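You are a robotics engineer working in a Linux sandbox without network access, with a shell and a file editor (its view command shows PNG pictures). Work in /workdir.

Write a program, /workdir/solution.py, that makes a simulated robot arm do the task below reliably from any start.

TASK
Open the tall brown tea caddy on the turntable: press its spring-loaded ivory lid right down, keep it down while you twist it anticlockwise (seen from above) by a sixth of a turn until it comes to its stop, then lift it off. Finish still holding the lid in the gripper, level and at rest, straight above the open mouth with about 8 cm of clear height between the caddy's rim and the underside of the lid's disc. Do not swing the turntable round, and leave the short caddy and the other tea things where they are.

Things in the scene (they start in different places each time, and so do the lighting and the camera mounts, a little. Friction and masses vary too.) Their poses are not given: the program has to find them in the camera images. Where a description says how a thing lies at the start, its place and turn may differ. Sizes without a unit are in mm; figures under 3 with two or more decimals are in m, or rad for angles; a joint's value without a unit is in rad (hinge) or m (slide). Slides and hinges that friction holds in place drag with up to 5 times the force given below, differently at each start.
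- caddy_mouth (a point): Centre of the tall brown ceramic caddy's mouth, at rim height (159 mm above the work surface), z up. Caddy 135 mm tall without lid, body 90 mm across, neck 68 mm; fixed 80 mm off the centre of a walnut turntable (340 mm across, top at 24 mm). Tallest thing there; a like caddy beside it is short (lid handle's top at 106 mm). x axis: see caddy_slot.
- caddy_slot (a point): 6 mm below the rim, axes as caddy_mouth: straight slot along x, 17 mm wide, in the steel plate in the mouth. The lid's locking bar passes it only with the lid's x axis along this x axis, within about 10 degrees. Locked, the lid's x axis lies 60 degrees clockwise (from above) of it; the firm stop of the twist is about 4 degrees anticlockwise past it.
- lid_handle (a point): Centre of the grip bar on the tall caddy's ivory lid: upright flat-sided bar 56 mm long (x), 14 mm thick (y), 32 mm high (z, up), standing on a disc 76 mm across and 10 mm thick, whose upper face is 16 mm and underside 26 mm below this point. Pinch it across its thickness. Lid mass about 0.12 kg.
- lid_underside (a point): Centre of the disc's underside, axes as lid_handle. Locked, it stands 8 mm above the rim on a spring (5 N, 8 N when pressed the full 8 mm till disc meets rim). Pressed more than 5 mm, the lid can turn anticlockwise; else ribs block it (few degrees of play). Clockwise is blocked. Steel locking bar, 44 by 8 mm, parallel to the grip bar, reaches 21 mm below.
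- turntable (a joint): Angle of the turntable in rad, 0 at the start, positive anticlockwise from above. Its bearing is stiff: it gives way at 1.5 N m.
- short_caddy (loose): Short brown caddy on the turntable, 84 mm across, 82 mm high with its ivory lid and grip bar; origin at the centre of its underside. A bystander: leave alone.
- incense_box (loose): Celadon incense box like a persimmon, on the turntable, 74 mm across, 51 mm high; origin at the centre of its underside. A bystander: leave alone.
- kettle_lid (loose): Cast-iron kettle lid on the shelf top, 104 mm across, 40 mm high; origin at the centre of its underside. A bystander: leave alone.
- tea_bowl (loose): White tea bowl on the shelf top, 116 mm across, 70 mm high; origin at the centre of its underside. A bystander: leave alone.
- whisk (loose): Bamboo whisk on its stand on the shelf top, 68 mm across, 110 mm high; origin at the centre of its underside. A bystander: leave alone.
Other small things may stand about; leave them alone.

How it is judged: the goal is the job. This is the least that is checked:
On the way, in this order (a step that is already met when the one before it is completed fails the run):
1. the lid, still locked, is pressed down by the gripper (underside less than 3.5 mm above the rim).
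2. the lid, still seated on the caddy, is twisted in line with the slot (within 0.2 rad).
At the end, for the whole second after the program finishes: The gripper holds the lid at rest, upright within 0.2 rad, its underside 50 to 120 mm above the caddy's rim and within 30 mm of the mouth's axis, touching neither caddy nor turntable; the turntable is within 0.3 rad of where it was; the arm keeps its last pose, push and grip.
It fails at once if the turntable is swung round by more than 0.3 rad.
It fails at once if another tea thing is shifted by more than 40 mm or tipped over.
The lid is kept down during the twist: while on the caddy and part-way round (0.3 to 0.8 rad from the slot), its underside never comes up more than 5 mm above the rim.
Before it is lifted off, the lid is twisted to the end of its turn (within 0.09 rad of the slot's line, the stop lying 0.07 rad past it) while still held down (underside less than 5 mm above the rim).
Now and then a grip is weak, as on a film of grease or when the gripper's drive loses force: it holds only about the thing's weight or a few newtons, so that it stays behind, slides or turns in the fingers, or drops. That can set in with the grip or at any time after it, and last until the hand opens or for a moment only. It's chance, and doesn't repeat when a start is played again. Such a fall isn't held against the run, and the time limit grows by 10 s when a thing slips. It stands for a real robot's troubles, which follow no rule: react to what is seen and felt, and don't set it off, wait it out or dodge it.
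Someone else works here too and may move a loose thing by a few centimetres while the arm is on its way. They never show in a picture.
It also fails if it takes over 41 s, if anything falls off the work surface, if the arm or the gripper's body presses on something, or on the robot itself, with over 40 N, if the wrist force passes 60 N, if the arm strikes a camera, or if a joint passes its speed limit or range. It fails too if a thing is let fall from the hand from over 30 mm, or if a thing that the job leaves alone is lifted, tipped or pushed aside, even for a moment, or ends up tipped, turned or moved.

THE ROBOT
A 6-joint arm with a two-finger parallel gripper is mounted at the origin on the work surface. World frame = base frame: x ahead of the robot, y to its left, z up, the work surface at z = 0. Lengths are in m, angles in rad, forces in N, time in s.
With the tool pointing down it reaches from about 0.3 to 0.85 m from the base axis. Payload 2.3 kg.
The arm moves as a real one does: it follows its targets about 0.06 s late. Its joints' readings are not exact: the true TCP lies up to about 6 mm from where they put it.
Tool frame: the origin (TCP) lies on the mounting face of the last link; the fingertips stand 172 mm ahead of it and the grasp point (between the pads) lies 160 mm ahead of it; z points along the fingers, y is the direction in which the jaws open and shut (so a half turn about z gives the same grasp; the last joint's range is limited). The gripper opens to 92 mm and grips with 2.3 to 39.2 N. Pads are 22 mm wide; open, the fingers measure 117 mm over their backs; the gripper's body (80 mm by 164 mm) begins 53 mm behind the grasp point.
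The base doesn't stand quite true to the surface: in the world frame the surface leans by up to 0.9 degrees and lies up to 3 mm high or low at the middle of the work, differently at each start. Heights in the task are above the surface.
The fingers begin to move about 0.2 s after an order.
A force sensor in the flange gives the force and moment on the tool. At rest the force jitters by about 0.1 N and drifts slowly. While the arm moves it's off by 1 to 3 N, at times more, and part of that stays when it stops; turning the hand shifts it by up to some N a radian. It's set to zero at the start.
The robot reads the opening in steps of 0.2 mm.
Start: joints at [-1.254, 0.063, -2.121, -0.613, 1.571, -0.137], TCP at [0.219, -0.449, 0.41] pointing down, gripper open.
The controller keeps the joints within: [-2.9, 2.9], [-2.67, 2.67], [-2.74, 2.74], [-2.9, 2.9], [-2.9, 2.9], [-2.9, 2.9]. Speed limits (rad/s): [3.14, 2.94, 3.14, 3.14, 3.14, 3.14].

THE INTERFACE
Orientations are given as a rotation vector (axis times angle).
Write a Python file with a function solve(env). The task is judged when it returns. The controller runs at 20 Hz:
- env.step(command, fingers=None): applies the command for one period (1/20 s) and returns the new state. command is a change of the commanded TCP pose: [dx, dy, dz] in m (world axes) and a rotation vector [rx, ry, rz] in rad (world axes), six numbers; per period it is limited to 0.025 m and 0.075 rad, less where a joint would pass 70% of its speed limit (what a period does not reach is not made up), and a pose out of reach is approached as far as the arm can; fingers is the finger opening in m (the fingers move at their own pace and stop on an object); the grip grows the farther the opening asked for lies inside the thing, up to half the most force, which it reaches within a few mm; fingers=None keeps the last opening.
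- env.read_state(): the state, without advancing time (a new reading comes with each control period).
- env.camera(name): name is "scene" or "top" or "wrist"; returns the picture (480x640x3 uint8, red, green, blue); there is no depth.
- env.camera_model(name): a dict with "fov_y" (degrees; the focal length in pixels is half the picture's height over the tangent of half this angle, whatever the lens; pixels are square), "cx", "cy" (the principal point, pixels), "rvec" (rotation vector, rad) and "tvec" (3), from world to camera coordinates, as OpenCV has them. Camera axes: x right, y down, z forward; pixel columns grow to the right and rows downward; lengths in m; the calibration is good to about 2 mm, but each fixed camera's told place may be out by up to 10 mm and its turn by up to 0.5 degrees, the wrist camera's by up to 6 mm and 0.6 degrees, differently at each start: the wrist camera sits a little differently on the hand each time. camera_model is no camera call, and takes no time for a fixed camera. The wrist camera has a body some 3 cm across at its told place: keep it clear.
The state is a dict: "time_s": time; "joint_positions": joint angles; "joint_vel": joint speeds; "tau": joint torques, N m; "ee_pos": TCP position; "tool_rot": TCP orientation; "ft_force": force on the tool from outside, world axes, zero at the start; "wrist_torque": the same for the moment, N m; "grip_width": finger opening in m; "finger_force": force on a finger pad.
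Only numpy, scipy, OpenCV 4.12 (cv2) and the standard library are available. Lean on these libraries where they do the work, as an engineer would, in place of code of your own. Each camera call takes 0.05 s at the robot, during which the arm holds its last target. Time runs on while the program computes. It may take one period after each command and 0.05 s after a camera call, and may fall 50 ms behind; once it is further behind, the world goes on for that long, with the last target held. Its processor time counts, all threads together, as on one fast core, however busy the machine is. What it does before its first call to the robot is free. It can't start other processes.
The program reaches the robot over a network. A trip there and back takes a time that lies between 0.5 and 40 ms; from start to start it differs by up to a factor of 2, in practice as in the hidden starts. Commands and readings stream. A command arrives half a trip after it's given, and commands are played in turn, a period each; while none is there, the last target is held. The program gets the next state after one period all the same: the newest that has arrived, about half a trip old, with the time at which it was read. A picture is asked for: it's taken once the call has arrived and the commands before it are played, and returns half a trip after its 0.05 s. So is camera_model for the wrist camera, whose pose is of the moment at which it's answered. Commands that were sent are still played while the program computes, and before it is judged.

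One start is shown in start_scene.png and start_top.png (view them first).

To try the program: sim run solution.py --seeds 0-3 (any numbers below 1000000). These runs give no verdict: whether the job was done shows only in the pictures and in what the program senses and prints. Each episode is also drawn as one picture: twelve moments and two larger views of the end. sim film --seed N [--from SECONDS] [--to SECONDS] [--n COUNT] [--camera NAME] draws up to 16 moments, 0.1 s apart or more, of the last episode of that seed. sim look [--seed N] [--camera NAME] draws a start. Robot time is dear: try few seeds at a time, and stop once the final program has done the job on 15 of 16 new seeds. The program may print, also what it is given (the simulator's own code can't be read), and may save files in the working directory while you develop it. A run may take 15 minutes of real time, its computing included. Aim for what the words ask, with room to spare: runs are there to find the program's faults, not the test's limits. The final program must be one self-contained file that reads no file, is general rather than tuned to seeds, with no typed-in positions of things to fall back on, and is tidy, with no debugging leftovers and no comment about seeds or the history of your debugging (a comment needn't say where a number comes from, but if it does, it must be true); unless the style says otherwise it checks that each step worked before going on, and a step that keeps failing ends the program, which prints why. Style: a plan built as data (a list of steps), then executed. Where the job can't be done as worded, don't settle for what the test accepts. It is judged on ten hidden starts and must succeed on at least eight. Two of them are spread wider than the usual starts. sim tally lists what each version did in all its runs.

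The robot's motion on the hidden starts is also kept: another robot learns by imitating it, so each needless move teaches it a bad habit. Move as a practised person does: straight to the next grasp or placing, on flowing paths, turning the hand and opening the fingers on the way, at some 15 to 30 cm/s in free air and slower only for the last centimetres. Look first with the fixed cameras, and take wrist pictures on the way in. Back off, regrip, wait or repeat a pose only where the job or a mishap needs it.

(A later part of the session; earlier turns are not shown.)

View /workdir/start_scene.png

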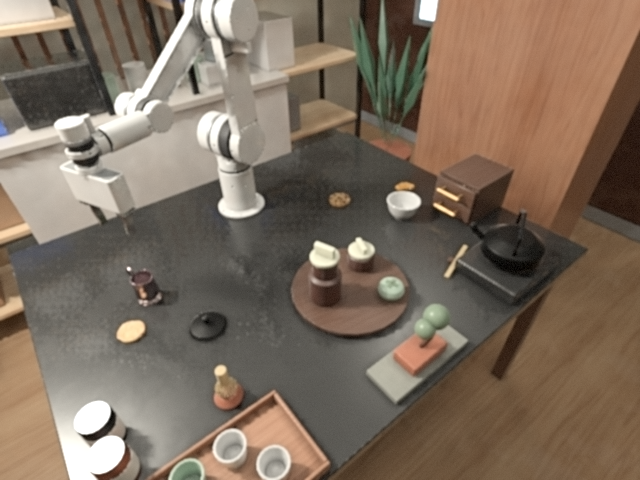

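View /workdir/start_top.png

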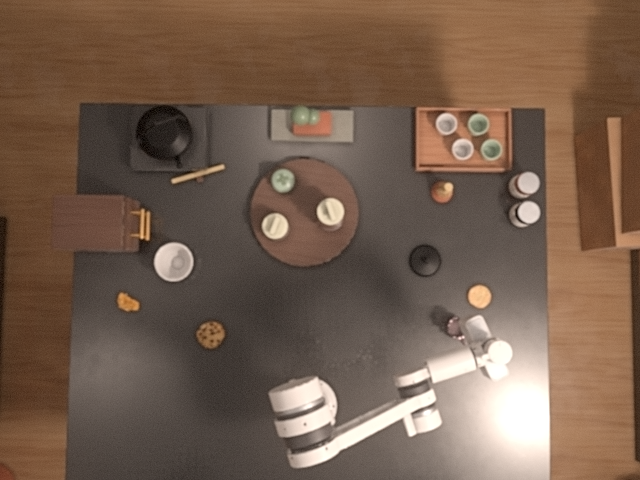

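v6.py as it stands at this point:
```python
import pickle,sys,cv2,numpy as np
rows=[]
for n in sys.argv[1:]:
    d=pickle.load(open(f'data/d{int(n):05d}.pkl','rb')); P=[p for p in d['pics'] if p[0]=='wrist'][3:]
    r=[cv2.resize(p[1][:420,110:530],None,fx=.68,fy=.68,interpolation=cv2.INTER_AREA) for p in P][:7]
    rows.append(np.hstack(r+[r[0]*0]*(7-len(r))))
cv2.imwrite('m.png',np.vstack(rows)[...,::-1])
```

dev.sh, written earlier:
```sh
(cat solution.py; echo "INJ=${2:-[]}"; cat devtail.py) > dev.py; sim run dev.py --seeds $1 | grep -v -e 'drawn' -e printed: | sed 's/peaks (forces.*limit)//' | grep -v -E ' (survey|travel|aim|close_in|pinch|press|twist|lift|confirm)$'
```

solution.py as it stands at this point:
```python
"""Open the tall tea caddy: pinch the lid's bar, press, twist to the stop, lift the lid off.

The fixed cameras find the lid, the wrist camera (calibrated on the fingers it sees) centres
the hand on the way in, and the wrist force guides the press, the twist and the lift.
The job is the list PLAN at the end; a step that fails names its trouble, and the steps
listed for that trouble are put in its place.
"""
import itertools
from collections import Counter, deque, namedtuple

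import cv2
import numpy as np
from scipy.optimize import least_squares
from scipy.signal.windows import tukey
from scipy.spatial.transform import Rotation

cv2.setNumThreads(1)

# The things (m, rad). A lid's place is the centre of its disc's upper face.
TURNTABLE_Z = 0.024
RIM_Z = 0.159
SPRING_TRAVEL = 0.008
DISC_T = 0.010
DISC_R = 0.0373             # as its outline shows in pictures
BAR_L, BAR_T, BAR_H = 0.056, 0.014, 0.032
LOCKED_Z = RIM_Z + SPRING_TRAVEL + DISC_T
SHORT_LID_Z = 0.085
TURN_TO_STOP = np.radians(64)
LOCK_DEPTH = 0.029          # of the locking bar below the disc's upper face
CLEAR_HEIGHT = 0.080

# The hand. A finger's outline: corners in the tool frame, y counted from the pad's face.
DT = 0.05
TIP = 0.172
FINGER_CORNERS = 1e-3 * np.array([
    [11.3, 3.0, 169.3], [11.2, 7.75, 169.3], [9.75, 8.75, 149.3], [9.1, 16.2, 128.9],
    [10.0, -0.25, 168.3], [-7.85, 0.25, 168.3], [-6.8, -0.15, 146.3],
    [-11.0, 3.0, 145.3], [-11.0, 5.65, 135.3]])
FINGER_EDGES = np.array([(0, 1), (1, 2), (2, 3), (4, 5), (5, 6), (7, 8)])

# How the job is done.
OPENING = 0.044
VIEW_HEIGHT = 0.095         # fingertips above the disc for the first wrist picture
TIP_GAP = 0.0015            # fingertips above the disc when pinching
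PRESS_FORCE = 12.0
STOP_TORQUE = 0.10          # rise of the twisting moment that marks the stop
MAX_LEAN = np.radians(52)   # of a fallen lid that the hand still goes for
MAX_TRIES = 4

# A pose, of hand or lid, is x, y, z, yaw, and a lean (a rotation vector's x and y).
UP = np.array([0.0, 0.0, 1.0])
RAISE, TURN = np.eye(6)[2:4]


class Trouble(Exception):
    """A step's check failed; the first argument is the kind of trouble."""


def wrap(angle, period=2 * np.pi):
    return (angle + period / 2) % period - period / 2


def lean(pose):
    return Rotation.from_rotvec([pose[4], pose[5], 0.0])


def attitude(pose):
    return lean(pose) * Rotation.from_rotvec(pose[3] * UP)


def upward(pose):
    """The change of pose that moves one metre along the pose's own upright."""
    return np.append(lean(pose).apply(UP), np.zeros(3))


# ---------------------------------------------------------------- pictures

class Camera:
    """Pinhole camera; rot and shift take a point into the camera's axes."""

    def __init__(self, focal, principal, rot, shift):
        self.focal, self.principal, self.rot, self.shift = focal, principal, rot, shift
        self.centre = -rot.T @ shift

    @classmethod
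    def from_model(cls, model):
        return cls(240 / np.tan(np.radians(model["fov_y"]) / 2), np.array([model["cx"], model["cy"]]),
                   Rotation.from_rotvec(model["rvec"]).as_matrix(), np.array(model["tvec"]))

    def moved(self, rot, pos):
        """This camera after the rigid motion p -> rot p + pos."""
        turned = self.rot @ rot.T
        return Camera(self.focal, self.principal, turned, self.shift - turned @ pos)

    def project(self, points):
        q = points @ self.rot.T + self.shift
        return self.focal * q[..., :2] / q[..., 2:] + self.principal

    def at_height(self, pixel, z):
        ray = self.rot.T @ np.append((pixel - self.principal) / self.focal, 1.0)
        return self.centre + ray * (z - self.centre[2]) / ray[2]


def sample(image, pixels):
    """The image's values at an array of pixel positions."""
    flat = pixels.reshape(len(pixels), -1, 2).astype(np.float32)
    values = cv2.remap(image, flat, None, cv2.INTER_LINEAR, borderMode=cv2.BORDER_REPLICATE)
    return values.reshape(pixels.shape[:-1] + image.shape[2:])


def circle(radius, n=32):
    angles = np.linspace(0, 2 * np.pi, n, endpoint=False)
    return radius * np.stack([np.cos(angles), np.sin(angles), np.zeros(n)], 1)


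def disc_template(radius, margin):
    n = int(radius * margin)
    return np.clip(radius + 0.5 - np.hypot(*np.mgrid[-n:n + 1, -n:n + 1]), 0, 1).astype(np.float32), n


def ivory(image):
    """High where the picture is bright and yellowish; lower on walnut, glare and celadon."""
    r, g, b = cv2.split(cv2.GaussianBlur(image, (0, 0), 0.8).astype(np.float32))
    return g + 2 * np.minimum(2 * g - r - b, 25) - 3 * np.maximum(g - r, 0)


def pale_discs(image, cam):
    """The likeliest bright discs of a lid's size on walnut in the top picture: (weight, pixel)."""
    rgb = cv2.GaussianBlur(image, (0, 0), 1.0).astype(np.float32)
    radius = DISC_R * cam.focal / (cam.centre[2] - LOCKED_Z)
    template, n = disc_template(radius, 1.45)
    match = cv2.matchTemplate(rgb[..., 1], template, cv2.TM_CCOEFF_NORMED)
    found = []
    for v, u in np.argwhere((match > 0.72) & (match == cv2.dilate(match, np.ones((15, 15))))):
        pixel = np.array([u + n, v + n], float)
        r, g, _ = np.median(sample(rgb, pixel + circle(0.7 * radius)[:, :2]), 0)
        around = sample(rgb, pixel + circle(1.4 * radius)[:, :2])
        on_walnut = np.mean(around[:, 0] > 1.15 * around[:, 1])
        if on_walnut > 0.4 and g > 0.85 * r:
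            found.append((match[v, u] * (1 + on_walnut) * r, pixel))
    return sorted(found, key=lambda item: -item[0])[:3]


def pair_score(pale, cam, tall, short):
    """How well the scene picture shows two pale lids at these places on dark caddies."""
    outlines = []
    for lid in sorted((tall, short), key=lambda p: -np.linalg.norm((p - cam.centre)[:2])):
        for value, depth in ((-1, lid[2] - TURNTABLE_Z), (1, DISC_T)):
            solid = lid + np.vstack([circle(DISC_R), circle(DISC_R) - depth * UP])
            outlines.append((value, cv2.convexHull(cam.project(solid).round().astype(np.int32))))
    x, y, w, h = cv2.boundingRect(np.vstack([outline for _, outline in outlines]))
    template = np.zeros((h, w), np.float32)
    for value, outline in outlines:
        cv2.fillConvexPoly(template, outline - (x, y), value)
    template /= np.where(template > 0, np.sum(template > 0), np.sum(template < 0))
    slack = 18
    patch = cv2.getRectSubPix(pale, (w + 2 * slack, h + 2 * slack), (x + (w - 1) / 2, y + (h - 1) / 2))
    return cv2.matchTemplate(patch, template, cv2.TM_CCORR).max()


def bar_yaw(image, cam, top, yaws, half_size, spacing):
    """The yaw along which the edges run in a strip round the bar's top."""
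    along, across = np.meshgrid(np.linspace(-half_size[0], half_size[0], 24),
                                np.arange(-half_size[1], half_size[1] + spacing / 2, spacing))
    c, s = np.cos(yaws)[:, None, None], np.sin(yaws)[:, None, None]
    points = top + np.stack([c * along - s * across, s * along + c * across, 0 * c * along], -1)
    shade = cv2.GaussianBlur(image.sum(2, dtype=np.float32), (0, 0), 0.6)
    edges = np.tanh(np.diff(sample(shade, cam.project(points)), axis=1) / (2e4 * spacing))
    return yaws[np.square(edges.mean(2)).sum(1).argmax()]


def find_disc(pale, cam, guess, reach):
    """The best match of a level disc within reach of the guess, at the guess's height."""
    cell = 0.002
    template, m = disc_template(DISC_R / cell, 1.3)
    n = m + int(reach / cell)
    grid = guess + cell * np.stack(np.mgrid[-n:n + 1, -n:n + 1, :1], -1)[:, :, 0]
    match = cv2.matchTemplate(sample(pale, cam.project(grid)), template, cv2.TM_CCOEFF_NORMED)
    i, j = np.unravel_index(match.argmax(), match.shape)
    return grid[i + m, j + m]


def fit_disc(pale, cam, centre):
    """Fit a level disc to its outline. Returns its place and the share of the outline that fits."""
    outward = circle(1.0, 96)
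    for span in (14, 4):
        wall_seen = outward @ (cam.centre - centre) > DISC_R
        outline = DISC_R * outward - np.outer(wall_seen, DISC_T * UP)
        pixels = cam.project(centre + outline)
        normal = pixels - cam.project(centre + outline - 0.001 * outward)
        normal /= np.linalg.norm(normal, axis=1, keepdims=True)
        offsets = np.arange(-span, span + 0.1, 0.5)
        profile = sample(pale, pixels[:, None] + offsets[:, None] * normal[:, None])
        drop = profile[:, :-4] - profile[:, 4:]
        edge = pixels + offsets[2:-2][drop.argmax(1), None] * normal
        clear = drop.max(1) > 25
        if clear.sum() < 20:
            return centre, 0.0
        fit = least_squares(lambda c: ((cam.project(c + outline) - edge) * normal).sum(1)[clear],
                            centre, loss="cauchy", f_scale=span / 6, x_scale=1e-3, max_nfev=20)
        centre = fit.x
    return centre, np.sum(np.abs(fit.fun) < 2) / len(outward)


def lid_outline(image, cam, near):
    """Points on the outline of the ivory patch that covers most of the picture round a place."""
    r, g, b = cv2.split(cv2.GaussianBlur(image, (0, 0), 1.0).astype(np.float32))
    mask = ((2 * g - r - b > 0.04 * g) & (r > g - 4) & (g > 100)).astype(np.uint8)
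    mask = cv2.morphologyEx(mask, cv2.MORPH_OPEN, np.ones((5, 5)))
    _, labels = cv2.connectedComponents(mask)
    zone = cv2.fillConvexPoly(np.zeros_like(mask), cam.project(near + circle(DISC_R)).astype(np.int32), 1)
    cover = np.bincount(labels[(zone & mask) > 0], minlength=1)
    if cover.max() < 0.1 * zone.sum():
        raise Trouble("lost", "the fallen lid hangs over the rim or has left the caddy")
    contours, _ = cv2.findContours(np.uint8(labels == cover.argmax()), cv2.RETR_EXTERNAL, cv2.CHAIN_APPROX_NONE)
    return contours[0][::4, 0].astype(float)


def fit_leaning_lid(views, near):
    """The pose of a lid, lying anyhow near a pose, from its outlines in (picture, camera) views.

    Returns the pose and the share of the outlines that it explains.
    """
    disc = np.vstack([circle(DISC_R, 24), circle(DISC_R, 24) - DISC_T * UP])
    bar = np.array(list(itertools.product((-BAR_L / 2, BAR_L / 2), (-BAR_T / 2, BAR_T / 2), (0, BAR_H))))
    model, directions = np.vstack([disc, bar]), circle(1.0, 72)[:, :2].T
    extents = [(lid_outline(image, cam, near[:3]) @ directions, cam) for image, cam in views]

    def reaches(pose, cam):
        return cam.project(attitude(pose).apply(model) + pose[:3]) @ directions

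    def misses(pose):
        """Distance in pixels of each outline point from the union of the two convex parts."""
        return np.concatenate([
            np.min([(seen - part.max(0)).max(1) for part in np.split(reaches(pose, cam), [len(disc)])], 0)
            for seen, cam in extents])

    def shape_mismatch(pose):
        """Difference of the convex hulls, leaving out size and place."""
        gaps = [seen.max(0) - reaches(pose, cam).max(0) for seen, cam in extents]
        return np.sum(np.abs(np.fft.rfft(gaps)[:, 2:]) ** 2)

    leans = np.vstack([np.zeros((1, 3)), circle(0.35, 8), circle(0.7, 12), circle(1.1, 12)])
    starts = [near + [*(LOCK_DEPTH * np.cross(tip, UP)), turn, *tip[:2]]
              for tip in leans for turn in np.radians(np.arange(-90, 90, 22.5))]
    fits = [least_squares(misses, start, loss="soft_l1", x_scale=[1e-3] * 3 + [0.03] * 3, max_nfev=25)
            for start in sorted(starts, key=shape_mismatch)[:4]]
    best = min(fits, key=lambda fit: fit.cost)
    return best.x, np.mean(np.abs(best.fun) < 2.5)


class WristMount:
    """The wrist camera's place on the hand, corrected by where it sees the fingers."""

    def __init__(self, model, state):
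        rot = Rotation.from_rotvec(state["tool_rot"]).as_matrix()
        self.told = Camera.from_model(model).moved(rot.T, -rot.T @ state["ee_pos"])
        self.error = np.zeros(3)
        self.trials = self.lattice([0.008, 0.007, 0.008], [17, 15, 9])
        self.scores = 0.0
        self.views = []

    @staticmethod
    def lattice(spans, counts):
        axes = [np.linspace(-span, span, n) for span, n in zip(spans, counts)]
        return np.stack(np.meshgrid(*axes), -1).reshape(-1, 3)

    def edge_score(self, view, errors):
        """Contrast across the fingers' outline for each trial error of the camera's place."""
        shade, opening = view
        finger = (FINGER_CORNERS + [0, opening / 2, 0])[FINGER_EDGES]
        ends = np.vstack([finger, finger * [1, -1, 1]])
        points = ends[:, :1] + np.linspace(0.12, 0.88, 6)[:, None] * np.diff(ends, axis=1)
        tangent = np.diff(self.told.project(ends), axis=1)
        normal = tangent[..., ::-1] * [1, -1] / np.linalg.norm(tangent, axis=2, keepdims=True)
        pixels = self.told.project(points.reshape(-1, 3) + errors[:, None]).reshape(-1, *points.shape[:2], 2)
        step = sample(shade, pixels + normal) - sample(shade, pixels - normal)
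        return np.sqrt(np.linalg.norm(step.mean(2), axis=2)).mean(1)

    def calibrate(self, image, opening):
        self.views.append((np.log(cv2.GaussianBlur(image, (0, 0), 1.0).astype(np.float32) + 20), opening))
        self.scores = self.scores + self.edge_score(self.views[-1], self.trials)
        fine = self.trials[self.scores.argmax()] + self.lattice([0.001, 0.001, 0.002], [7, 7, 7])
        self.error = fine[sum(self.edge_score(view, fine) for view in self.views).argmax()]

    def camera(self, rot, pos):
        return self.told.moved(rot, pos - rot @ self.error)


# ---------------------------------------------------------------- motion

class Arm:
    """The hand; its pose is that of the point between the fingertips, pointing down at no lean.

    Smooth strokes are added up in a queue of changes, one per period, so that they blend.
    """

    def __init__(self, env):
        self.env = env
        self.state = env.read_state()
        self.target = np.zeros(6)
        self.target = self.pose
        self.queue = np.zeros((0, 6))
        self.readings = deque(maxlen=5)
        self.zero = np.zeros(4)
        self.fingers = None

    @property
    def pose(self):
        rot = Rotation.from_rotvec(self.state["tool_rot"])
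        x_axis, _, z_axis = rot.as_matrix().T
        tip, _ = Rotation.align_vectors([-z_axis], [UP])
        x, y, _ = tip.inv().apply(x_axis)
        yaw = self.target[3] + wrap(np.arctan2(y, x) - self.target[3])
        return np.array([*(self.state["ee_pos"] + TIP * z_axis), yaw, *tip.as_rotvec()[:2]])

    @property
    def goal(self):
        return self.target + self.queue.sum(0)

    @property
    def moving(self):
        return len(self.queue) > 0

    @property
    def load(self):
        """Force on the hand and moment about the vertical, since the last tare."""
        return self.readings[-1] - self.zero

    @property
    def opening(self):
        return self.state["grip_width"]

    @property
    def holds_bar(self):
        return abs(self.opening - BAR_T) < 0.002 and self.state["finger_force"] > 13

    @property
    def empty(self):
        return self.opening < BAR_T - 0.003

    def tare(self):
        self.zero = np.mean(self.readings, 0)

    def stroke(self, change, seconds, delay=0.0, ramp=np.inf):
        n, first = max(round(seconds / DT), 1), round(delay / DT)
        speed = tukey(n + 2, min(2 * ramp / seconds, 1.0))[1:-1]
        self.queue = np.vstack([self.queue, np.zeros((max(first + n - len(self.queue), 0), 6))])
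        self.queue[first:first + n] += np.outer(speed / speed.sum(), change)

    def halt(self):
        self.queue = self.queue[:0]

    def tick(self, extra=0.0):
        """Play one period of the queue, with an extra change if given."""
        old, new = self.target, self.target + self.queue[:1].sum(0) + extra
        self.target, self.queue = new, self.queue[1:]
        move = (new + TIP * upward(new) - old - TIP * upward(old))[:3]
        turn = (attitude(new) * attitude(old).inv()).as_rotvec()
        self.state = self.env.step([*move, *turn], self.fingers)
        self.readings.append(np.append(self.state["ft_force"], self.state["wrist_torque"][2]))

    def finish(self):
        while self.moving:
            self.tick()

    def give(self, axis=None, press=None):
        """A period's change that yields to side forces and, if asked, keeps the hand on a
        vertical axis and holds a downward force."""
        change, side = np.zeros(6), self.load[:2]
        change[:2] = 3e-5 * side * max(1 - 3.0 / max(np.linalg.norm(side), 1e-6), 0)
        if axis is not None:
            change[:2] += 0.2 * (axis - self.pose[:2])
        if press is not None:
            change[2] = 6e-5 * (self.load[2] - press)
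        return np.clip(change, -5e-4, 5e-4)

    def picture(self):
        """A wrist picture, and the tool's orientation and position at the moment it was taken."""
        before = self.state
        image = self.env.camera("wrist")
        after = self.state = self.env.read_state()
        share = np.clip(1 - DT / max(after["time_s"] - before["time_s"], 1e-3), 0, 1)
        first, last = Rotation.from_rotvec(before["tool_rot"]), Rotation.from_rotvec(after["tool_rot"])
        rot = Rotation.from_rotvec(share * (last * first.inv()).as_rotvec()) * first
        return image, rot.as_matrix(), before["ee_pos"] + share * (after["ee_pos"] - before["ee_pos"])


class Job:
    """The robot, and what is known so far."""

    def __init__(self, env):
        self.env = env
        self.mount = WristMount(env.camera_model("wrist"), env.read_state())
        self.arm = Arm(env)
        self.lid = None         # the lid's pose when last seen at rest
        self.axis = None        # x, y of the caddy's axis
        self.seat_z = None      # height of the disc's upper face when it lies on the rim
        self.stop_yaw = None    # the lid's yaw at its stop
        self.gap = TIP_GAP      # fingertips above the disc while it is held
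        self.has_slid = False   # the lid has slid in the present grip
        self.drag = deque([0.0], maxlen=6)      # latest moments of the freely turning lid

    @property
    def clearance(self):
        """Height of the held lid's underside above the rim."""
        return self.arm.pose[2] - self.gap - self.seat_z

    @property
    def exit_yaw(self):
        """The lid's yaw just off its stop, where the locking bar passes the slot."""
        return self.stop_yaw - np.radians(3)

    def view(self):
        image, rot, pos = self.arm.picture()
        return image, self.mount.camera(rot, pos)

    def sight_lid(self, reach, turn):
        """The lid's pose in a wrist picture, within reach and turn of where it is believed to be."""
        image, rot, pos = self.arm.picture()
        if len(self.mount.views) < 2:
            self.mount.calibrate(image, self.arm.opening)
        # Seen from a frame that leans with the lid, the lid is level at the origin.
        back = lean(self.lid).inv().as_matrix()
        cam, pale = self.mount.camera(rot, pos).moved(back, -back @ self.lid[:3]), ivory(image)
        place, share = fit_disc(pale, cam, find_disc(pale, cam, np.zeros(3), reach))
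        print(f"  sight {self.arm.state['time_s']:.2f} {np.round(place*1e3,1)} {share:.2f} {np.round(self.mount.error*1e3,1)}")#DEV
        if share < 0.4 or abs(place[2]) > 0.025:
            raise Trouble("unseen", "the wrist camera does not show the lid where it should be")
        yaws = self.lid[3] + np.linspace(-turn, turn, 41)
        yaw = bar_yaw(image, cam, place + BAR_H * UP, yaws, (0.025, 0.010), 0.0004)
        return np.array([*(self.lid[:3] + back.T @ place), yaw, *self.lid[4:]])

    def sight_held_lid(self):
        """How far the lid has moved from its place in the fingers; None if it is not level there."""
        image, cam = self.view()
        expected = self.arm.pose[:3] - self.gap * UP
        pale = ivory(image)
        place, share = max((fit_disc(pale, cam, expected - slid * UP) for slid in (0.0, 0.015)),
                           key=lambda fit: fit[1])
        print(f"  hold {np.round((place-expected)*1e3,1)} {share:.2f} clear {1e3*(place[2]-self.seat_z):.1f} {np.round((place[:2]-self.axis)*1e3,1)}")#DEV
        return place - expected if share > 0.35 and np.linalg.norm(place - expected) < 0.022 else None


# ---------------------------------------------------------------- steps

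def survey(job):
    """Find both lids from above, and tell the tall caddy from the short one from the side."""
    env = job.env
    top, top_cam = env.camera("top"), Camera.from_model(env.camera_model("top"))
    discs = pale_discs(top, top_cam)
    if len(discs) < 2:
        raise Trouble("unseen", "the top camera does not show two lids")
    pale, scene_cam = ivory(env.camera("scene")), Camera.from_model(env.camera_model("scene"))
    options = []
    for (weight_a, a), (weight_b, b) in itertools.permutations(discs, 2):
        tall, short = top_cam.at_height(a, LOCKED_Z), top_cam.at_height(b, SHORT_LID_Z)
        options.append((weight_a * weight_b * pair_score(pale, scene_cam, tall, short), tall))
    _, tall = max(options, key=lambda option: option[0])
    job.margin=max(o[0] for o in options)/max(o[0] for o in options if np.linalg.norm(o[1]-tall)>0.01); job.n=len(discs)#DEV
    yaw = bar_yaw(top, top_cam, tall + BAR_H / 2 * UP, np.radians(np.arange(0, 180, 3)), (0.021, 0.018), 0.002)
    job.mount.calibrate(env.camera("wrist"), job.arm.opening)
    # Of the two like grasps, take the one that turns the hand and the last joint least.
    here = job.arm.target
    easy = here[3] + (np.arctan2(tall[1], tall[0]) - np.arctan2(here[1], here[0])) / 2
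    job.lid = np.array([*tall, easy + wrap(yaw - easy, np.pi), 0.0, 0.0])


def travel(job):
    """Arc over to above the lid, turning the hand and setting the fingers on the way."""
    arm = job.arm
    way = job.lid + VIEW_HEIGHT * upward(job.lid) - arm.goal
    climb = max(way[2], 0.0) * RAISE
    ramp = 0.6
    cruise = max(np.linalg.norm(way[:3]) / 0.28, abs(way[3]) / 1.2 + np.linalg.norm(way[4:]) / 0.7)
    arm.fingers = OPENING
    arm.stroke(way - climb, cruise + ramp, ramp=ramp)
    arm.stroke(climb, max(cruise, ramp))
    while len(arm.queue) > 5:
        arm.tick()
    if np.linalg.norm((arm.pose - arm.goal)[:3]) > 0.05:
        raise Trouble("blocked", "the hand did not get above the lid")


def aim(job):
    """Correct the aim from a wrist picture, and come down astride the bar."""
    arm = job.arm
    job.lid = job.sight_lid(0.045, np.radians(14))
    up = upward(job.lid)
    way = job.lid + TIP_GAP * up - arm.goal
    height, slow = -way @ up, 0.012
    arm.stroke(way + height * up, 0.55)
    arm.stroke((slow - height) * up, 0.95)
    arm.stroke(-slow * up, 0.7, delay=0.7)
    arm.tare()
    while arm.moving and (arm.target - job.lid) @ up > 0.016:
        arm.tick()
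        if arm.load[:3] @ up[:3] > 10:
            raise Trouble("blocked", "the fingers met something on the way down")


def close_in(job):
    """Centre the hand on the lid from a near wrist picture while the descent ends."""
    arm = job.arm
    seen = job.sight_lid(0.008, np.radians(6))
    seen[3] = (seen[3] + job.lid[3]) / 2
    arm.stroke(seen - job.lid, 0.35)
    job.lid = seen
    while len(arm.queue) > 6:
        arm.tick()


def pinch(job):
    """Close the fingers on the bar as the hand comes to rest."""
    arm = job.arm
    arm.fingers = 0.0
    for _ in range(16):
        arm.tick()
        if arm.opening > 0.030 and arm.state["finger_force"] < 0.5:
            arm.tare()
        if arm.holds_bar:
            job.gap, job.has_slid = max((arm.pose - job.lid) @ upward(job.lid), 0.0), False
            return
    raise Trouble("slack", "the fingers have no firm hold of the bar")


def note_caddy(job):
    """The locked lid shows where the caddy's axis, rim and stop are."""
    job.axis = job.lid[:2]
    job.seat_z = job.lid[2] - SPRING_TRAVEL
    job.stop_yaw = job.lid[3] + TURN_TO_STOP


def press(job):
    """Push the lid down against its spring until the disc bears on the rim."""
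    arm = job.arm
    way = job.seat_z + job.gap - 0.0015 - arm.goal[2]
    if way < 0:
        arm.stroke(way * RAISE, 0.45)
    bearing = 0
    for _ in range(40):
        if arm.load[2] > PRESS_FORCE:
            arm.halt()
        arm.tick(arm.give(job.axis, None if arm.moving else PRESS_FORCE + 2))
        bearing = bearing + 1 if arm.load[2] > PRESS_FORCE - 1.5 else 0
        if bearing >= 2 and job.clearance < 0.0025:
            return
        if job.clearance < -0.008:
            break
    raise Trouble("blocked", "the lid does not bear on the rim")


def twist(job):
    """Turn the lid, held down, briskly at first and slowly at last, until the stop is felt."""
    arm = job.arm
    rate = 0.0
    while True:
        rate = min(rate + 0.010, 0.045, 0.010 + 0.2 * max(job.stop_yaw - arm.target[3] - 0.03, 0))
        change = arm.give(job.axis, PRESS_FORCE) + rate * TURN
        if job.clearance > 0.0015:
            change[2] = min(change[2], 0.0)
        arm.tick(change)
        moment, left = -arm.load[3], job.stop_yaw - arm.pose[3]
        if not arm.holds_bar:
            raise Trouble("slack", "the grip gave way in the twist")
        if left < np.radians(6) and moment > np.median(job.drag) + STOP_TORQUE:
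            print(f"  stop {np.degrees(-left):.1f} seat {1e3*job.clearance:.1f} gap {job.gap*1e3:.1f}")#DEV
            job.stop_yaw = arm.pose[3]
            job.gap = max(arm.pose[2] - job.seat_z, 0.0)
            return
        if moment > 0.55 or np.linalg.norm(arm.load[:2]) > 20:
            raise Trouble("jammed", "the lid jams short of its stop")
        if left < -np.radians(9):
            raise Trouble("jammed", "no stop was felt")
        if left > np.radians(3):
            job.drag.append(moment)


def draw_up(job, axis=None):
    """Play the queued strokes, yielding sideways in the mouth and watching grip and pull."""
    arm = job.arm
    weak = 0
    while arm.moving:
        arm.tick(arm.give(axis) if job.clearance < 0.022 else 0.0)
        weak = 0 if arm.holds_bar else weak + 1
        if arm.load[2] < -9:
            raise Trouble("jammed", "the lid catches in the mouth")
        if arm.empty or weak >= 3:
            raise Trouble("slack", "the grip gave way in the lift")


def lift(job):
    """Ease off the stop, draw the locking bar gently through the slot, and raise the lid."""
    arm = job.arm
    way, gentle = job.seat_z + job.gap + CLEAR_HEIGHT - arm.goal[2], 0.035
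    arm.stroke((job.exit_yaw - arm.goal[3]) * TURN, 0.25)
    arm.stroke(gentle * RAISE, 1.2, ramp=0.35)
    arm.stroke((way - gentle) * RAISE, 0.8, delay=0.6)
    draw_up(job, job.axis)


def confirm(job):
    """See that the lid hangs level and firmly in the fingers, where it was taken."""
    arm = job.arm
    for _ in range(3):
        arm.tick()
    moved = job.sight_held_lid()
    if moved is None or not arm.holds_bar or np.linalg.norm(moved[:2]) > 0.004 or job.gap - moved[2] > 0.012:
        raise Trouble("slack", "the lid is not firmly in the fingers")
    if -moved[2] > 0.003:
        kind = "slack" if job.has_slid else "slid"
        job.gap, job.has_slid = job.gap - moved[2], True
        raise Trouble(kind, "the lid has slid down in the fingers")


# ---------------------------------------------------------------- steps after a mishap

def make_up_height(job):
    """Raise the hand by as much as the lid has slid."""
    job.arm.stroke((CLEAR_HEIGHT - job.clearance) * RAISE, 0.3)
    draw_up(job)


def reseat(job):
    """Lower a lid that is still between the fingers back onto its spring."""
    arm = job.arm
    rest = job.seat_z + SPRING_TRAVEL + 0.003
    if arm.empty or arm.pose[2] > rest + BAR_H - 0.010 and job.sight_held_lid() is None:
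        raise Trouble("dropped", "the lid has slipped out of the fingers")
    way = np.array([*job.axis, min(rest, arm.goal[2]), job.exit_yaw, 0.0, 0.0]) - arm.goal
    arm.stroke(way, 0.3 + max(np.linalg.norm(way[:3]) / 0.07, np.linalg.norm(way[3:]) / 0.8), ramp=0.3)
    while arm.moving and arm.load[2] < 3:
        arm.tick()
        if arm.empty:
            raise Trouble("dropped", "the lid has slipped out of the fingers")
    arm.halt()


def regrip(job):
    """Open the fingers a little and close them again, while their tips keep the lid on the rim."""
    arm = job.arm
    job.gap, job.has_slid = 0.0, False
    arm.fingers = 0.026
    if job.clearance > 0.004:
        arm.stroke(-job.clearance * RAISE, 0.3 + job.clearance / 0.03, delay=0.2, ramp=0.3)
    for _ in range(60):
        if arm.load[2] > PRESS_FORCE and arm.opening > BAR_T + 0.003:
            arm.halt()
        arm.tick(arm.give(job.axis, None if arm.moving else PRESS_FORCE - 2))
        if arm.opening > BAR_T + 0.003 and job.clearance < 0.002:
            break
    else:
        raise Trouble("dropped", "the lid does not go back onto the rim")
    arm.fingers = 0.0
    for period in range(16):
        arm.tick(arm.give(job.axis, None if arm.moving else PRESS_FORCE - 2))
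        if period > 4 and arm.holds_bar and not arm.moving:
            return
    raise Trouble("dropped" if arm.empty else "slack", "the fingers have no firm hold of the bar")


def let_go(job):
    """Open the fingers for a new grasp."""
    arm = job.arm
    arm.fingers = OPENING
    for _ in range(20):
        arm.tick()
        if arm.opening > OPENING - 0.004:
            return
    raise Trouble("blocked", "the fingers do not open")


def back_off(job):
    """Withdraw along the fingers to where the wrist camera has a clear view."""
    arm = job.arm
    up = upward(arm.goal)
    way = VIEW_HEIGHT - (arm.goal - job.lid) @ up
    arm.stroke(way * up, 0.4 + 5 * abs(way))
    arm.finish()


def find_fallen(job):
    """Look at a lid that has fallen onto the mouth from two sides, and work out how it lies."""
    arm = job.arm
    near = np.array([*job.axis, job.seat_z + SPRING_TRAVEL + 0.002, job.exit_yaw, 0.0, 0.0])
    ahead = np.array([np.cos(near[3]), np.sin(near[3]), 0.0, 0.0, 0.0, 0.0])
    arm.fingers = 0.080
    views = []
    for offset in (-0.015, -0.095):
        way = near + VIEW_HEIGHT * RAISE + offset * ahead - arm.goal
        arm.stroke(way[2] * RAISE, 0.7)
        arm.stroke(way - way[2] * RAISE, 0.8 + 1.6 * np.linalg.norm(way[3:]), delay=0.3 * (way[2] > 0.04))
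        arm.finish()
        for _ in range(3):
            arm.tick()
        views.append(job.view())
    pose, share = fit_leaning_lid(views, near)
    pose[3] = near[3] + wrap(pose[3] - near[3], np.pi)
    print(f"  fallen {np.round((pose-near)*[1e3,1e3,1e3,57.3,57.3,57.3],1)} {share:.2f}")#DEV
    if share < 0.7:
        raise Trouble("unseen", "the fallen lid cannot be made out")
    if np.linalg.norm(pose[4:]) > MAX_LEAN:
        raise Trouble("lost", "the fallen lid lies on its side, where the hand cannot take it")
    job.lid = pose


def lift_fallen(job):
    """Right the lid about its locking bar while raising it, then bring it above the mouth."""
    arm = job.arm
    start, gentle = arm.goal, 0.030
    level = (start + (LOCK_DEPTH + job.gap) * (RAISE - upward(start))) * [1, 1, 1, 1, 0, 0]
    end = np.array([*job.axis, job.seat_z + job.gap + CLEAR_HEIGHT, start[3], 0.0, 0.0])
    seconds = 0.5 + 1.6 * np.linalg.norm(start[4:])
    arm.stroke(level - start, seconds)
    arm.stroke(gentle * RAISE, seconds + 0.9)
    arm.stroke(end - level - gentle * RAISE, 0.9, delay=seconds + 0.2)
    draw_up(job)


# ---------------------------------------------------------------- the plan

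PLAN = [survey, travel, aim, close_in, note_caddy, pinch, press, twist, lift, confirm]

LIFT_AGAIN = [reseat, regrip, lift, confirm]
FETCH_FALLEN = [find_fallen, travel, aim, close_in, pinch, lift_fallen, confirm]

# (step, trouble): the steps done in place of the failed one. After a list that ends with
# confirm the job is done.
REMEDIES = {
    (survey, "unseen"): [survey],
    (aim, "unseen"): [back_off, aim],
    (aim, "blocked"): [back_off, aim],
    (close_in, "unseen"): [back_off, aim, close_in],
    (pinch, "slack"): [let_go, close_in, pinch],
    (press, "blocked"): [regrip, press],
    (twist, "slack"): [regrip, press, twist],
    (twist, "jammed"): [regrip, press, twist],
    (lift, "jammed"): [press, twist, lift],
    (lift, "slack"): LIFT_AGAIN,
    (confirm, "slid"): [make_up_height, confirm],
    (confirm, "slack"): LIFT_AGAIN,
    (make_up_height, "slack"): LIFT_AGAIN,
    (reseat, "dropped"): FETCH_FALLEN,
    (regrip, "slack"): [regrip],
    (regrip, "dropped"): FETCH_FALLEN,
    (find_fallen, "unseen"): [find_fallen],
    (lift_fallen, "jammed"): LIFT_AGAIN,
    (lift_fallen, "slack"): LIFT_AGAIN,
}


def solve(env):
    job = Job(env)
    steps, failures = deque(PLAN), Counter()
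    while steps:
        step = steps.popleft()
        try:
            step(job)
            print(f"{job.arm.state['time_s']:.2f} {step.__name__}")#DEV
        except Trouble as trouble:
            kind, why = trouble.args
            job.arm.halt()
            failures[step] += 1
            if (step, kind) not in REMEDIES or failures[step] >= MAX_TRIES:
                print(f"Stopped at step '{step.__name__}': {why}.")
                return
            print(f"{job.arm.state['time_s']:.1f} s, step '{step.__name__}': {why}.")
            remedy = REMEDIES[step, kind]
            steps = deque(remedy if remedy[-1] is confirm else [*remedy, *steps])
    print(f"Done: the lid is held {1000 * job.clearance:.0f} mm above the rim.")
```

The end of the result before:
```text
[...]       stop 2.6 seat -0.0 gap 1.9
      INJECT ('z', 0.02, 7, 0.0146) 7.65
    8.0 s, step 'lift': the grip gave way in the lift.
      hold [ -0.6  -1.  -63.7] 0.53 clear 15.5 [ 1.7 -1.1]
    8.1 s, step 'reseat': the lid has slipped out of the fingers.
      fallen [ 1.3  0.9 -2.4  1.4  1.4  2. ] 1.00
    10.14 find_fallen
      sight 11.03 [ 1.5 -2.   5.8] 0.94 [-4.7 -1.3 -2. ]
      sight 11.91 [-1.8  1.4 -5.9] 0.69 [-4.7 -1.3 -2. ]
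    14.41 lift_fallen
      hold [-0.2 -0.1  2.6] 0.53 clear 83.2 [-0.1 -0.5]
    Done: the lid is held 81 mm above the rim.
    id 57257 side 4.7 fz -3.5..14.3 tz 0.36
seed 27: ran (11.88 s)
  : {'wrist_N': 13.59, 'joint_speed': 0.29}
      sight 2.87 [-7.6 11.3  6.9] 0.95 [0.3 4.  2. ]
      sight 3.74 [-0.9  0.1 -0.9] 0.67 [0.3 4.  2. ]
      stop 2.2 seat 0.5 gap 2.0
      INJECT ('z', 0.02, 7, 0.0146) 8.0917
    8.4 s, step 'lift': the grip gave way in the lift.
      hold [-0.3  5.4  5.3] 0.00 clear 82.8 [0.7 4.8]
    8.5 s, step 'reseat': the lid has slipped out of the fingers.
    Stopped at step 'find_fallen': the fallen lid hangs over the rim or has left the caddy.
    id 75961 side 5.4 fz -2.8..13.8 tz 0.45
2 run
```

```bash
cd /workdir; cp solution.py keep1.py; python3 - <<'E'
s=open('solution.py').read()
def rep(a,b):
    global s
    assert s.count(a)==1,a
    s=s.replace(a,b)
rep("MAX_LEAN = np.radians(52)   # of a fallen lid that the hand still goes for","MAX_LEAN = np.radians(45)   # of the hand, when it goes for a fallen lid")
rep("TIP = 0.172\n","TIP = 0.172\nPAD_CENTRE, PAD_WIDTH = 0.012, 0.022    # the centre is counted back from the tips\n")
rep('''

# ---------------------------------------------------------------- pictures
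''','''

def grasp_for(lid):
    """The hand's pose for pinching the bar: square to the lid, or aslant if that leans too far."""
    slant = max(np.linalg.norm(lid[4:]) - MAX_LEAN, 0.0)
    hand = lid.copy()
    hand[4:] *= MAX_LEAN / (MAX_LEAN + slant)
    height = TIP_GAP + PAD_CENTRE * np.cos(slant) + PAD_WIDTH / 2 * np.sin(slant)
    return hand + height * upward(lid) - PAD_CENTRE * upward(hand)


# ---------------------------------------------------------------- pictures
''')
rep("cam.project(near + circle(DISC_R))","cam.project(near + circle(1.5 * DISC_R))")
rep("0.1 * zone.sum()","0.04 * zone.sum()")
rep('"the fallen lid hangs over the rim or has left the caddy"','"the lid has fallen off the caddy"')
rep("circle(1.1, 12)])","circle(1.1, 12), circle(1.5, 12)])")
rep('''        self.has_slid = False ''','''        self.slant = np.zeros(6)    # what a slanting grip adds to the hand's pose
        self.has_slid = False ''')
rep("expected = self.arm.pose[:3] - self.gap * UP","expected = (self.arm.pose - self.slant - self.gap * RAISE)[:3]")
rep("    way = job.lid + VIEW_HEIGHT * upward(job.lid) - arm.goal\n","    grasp = grasp_for(job.lid)\n    way = grasp + VIEW_HEIGHT * upward(grasp) - arm.goal\n")
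rep("VIEW_HEIGHT = 0.095         # fingertips above the disc for the first wrist picture","VIEW_HEIGHT = 0.095         # above the grasp, for the first wrist picture")
rep('''    up = upward(job.lid)
    way = job.lid + TIP_GAP * up - arm.goal
''','''    grasp = grasp_for(job.lid)
    up, way = upward(grasp), grasp - arm.goal
''')
rep("(arm.target - job.lid) @ up > 0.016","(arm.target - grasp) @ up > 0.0145")
rep("arm.stroke(seen - job.lid, 0.35)","arm.stroke(grasp_for(seen) - grasp_for(job.lid), 0.35)")
rep("VIEW_HEIGHT - (arm.goal - job.lid) @ up","VIEW_HEIGHT - (arm.goal - grasp_for(job.lid)) @ up")
rep('''    way = np.array([*job.axis, min(rest, arm.goal[2]), job.exit_yaw, 0.0, 0.0]) - arm.goal
''','''    way = np.array([*job.axis, min(rest, arm.goal[2]), job.exit_yaw, 0.0, 0.0]) + job.slant - arm.goal
''')
rep('''            raise Trouble("dropped", "the lid has slipped out of the fingers")
    arm.halt()
''','''            raise Trouble("dropped", "the lid has slipped out of the fingers")
    arm.halt()
    if np.linalg.norm(job.slant[4:]) > 0.1:
        raise Trouble("aslant", "the lid must be taken afresh")
''')
rep('''    (regrip, "slack")''','''    (reseat, "aslant"): [let_go, back_off, *FETCH_FALLEN],
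    (regrip, "slack")''')
rep('''    ahead = np.array([np.cos(near[3]), np.sin(near[3]), 0.0, 0.0, 0.0, 0.0])
''','')
rep('''    for offset in (-0.015, -0.095):
        way = near + VIEW_HEIGHT * RAISE + offset * ahead - arm.goal
''','''    for viewpoint in ([-0.02, 0.0, 0.11], [-0.05, 0.085, 0.11]):
        way = near + [*attitude(near).apply(viewpoint), 0.0, 0.0, 0.0] - arm.goal
''')
rep('''    if np.linalg.norm(pose[4:]) > MAX_LEAN:
        raise Trouble("lost", "the fallen lid lies on its side, where the hand cannot take it")
''','''    jaws, across_bar = (attitude(p).apply([0.0, 1.0, 0.0]) for p in (grasp_for(pose), pose))
    if jaws @ across_bar < np.cos(0.25) or np.linalg.norm(pose[4:]) > 2.3 * MAX_LEAN:
        raise Trouble("lost", "the fallen lid lies so that the hand cannot take its bar")
''')
a=s.index('    start, gentle = arm.goal, 0.030'); b=s.index('    draw_up(job)\n',a)
s=s[:a]+'''    start, tipped = arm.goal, np.linalg.norm(job.lid[4:])
    job.slant = np.array([*lean(job.lid).inv().apply((start - job.lid)[:3])[:2], 0.0, 0.0, *(start - job.lid)[4:]])
    hold = job.slant + job.gap * RAISE
    level = (job.lid + LOCK_DEPTH * (RAISE - upward(job.lid))) * [1, 1, 1, 1, 0, 0] + hold
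    end = np.array([*job.axis, job.seat_z + CLEAR_HEIGHT, job.lid[3], 0.0, 0.0]) + hold
    # A lid that hangs over the rim is unhooked before it is turned.
    gentle, delay = (0.045, 1.0) if tipped > MAX_LEAN else (0.030, 0.0)
    seconds = 0.5 + 1.5 * tipped
    arm.stroke(gentle * RAISE, 1.6)
    arm.stroke(level - start, seconds, delay)
    arm.stroke(end - level - gentle * RAISE, 0.9, max(delay + seconds - 0.5, 0.9))
'''+s[b:]
open('solution.py','w').write(s)
E
sh dev.sh 17,19,18 "[('z',0.06,7,0.0146)]";  sh dev.sh 27 "[('z',0.02,7,0.0146)]"; python3 v6.py 90812 37166 19956 75961
```

View /workdir/m.png

```text
seed 17: ran (16.23 s, 0.1 s of it while the program computed)
  : {'wrist_N': 20.44, 'joint_speed': 0.29}
      sight 2.57 [ 16.  -10.9   5.9] 1.00 [ 3.7 -1.  -4. ]
      sight 3.44 [-0.8  0.  -0.9] 0.71 [ 3.7 -1.  -4. ]
      stop 1.4 seat -0.1 gap 1.8
      INJECT ('z', 0.06, 7, 0.0146) 7.7417
      hold [  0.4  -0.2 -61.6] 0.41 clear 18.8 [ 1.2 -0.1]
    8.2 s, step 'confirm': the lid is not firmly in the fingers.
      hold [  1.4  -0.5 -60.4] 0.39 clear 19.9 [ 2.2 -0.4]
    8.3 s, step 'reseat': the lid has slipped out of the fingers.
      fallen [ 3.3  1.5 -5.6 -1.5 -1.6 -0.4] 1.00
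    10.34 find_fallen
      sight 11.22 [-0.5  1.2  5. ] 0.94 [ 3.7 -1.  -4. ]
      sight 12.10 [-1.3 -0.3 -0.8] 0.68 [ 3.7 -1.  -4. ]
    14.70 lift_fallen
      hold [-0.1 -0.2  0.2] 0.59 clear 80.8 [ 0.2 -0.2]
    Done: the lid is held 81 mm above the rim.
    id 90812 side 7.2 fz -3.4..20.1 tz 0.38
seed 19: ran (14.42 s, 0.11 s of it while the program computed)
  : {'wrist_N': 21.4, 'joint_speed': 0.72}
      sight 3.34 [-2.9 -7.4 11. ] 0.92 [-1.3 -3.   0. ]
      sight 4.21 [-1.8 -0.2 -4.7] 0.69 [-1.3 -3.   0. ]
      stop 2.7 seat -0.0 gap 1.9
      INJECT ('z', 0.06, 7, 0.0146) 8.9083
      hold [ 2.1 -0.8  2.6] 0.00 clear 83.4 [ 3.2 -1. ]
    9.4 s, step 'confirm': the lid is not firmly in the fingers.
      hold [ -4.5 -10.6 -16.2] 0.00 clear 64.4 [ -3.4 -10.8]
    9.4 s, step 'reseat': the lid has slipped out of the fingers.
      fallen [ 50.1  15.9 -17.8  -0.7 -39.5  88.1] 0.85
    11.49 find_fallen
    Stopped at step 'travel': the hand did not get above the lid.
    id 37166 side 3.0 fz -2.9..13.8 tz 0.29
seed 18: stopped at 41.00 s: out of time (41.0 s, 0.38 s of it while the program computed)
  : {'wrist_N': 20.19, 'joint_speed': 0.93}
      sight 2.88 [ 0.4 -4.9  7.2] 0.94 [-3.3  1.  -4.7]
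      sight 3.81 [-1.2 -1.  -1.7] 0.73 [-3.3  1.  -4.7]
      stop 2.6 seat -0.0 gap 1.9
      INJECT ('z', 0.06, 7, 0.0146) 8.1583
      hold [ 1.4 -4.1  3. ] 0.00 clear 83.5 [ 2.4 -4.3]
    8.6 s, step 'confirm': the lid is not firmly in the fingers.
      hold [ 1.3 -3.9  3.5] 0.00 clear 83.9 [ 2.4 -4.1]
    8.7 s, step 'reseat': the lid has slipped out of the fingers.
      fallen [ 45.3  25.6 -18.7  -4.5 -54.6  79.3] 0.70
    10.76 find_fallen
      sight 12.49 [ 0.6  3.6 -7.7] 0.56 [-3.3  1.  -4.7]
      sight 13.42 [ -4.6 -10.2  11.6] 0.25 [-3.3  1.  -4.7]
    13.4 s, step 'close_in': the wrist camera does not show the lid where it should be.
    14.22 back_off
      sight 14.29 [-0.   0.5 -1.2] 0.56 [-3.3  1.  -4.7]
      sight 15.17 [-4.1 -4.   3.8] 0.45 [-3.3  1.  -4.7]
    20.37 lift_fallen
      hold [ 3.2  3.5 -3.8] 0.53 clear 92.7 [-4.4  2.1]
    20.6 s, step 'confirm': the lid is not firmly in the fingers.
      hold [ 3.4  3.6 -3.7] 0.55 clear 92.6 [-4.3  2.2]
    22.0 s, step 'reseat': the lid must be taken afresh.
    22.52 let_go
    23.12 back_off
      fallen [-15.  -11.9  -5.3  -3.8  18.4 -30.5] 0.92
    26.93 find_fallen
      sight 28.43 [3.1 2.  7.5] 0.95 [-3.3  1.  -4.7]
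      sight 29.32 [-0.2  0.2 -0.3] 0.81 [-3.3  1.  -4.7]
    31.97 lift_fallen
      hold [-1.4 -1.  -1.1] 0.54 clear 89.2 [-7.3 -1. ]
    32.2 s, step 'confirm': the lid is not firmly in the fingers.
      hold [-1.4 -0.9 -1.2] 0.56 clear 89.1 [-7.3 -1. ]
    33.52 reseat
    36.5 s, step 'regrip': the lid does not go back onto the rim.
      fallen [ -5.4  -0.8   0.2  -2.5 -10.2  12.9] 0.99
    38.88 find_fallen
      sight 39.87 [-0.1  0.2  7.9] 1.00 [-3.3  1.  -4.7]
      sight 40.74 [-0.8 -0.5 -1.3] 0.76 [-3.3  1.  -4.7]
3 run
seed 27: ran (20.27 s, 0.12 s of it while the program computed)
  : {'wrist_N': 13.28, 'joint_speed': 0.35}
      sight 2.87 [-7.6 11.3  7.6] 0.95 [0.3 4.  2.7]
      sight 3.74 [-0.9  0.3 -0.7] 0.66 [0.3 4.  2.7]
      stop 2.2 seat 0.5 gap 2.0
      INJECT ('z', 0.02, 7, 0.0146) 8.0417
    8.4 s, step 'lift': the grip gave way in the lift.
      hold [-0.3  5.4  5.9] 0.00 clear 83.4 [0.7 4.8]
    8.5 s, step 'reseat': the lid has slipped out of the fingers.
      fallen [-23.6  45.7 -16.2 -14.1 -86.8 -46.4] 0.86
    10.82 find_fallen
      sight 12.73 [-4.7  4.2 -3.7] 0.60 [0.3 4.  2.7]
      sight 13.67 [  0.5 -14.5  10.6] 0.15 [0.3 4.  2.7]
    13.7 s, step 'close_in': the wrist camera does not show the lid where it should be.
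    14.47 back_off
      sight 14.55 [ 0.3 -0.6  0.6] 0.64 [0.3 4.  2.7]
      sight 15.43 [-3.2 -3.4 -1.9] 0.18 [0.3 4.  2.7]
    15.4 s, step 'close_in': the wrist camera does not show the lid where it should be.
    16.23 back_off
      sight 16.32 [-0.2  0.5 -0.8] 0.64 [0.3 4.  2.7]
      sight 17.20 [-3.1 -3.1 -1.7] 0.23 [0.3 4.  2.7]
    17.2 s, step 'close_in': the wrist camera does not show the lid where it should be.
    18.00 back_off
      sight 18.08 [ 0.1 -0.3  0.4] 0.62 [0.3 4.  2.7]
      sight 18.97 [-3.  -3.7 -1.5] 0.21 [0.3 4.  2.7]
    Stopped at step 'close_in': the wrist camera does not show the lid where it should be.
    id 75961 side 5.9 fz -3.2..13.8 tz 0.49
1 run
```

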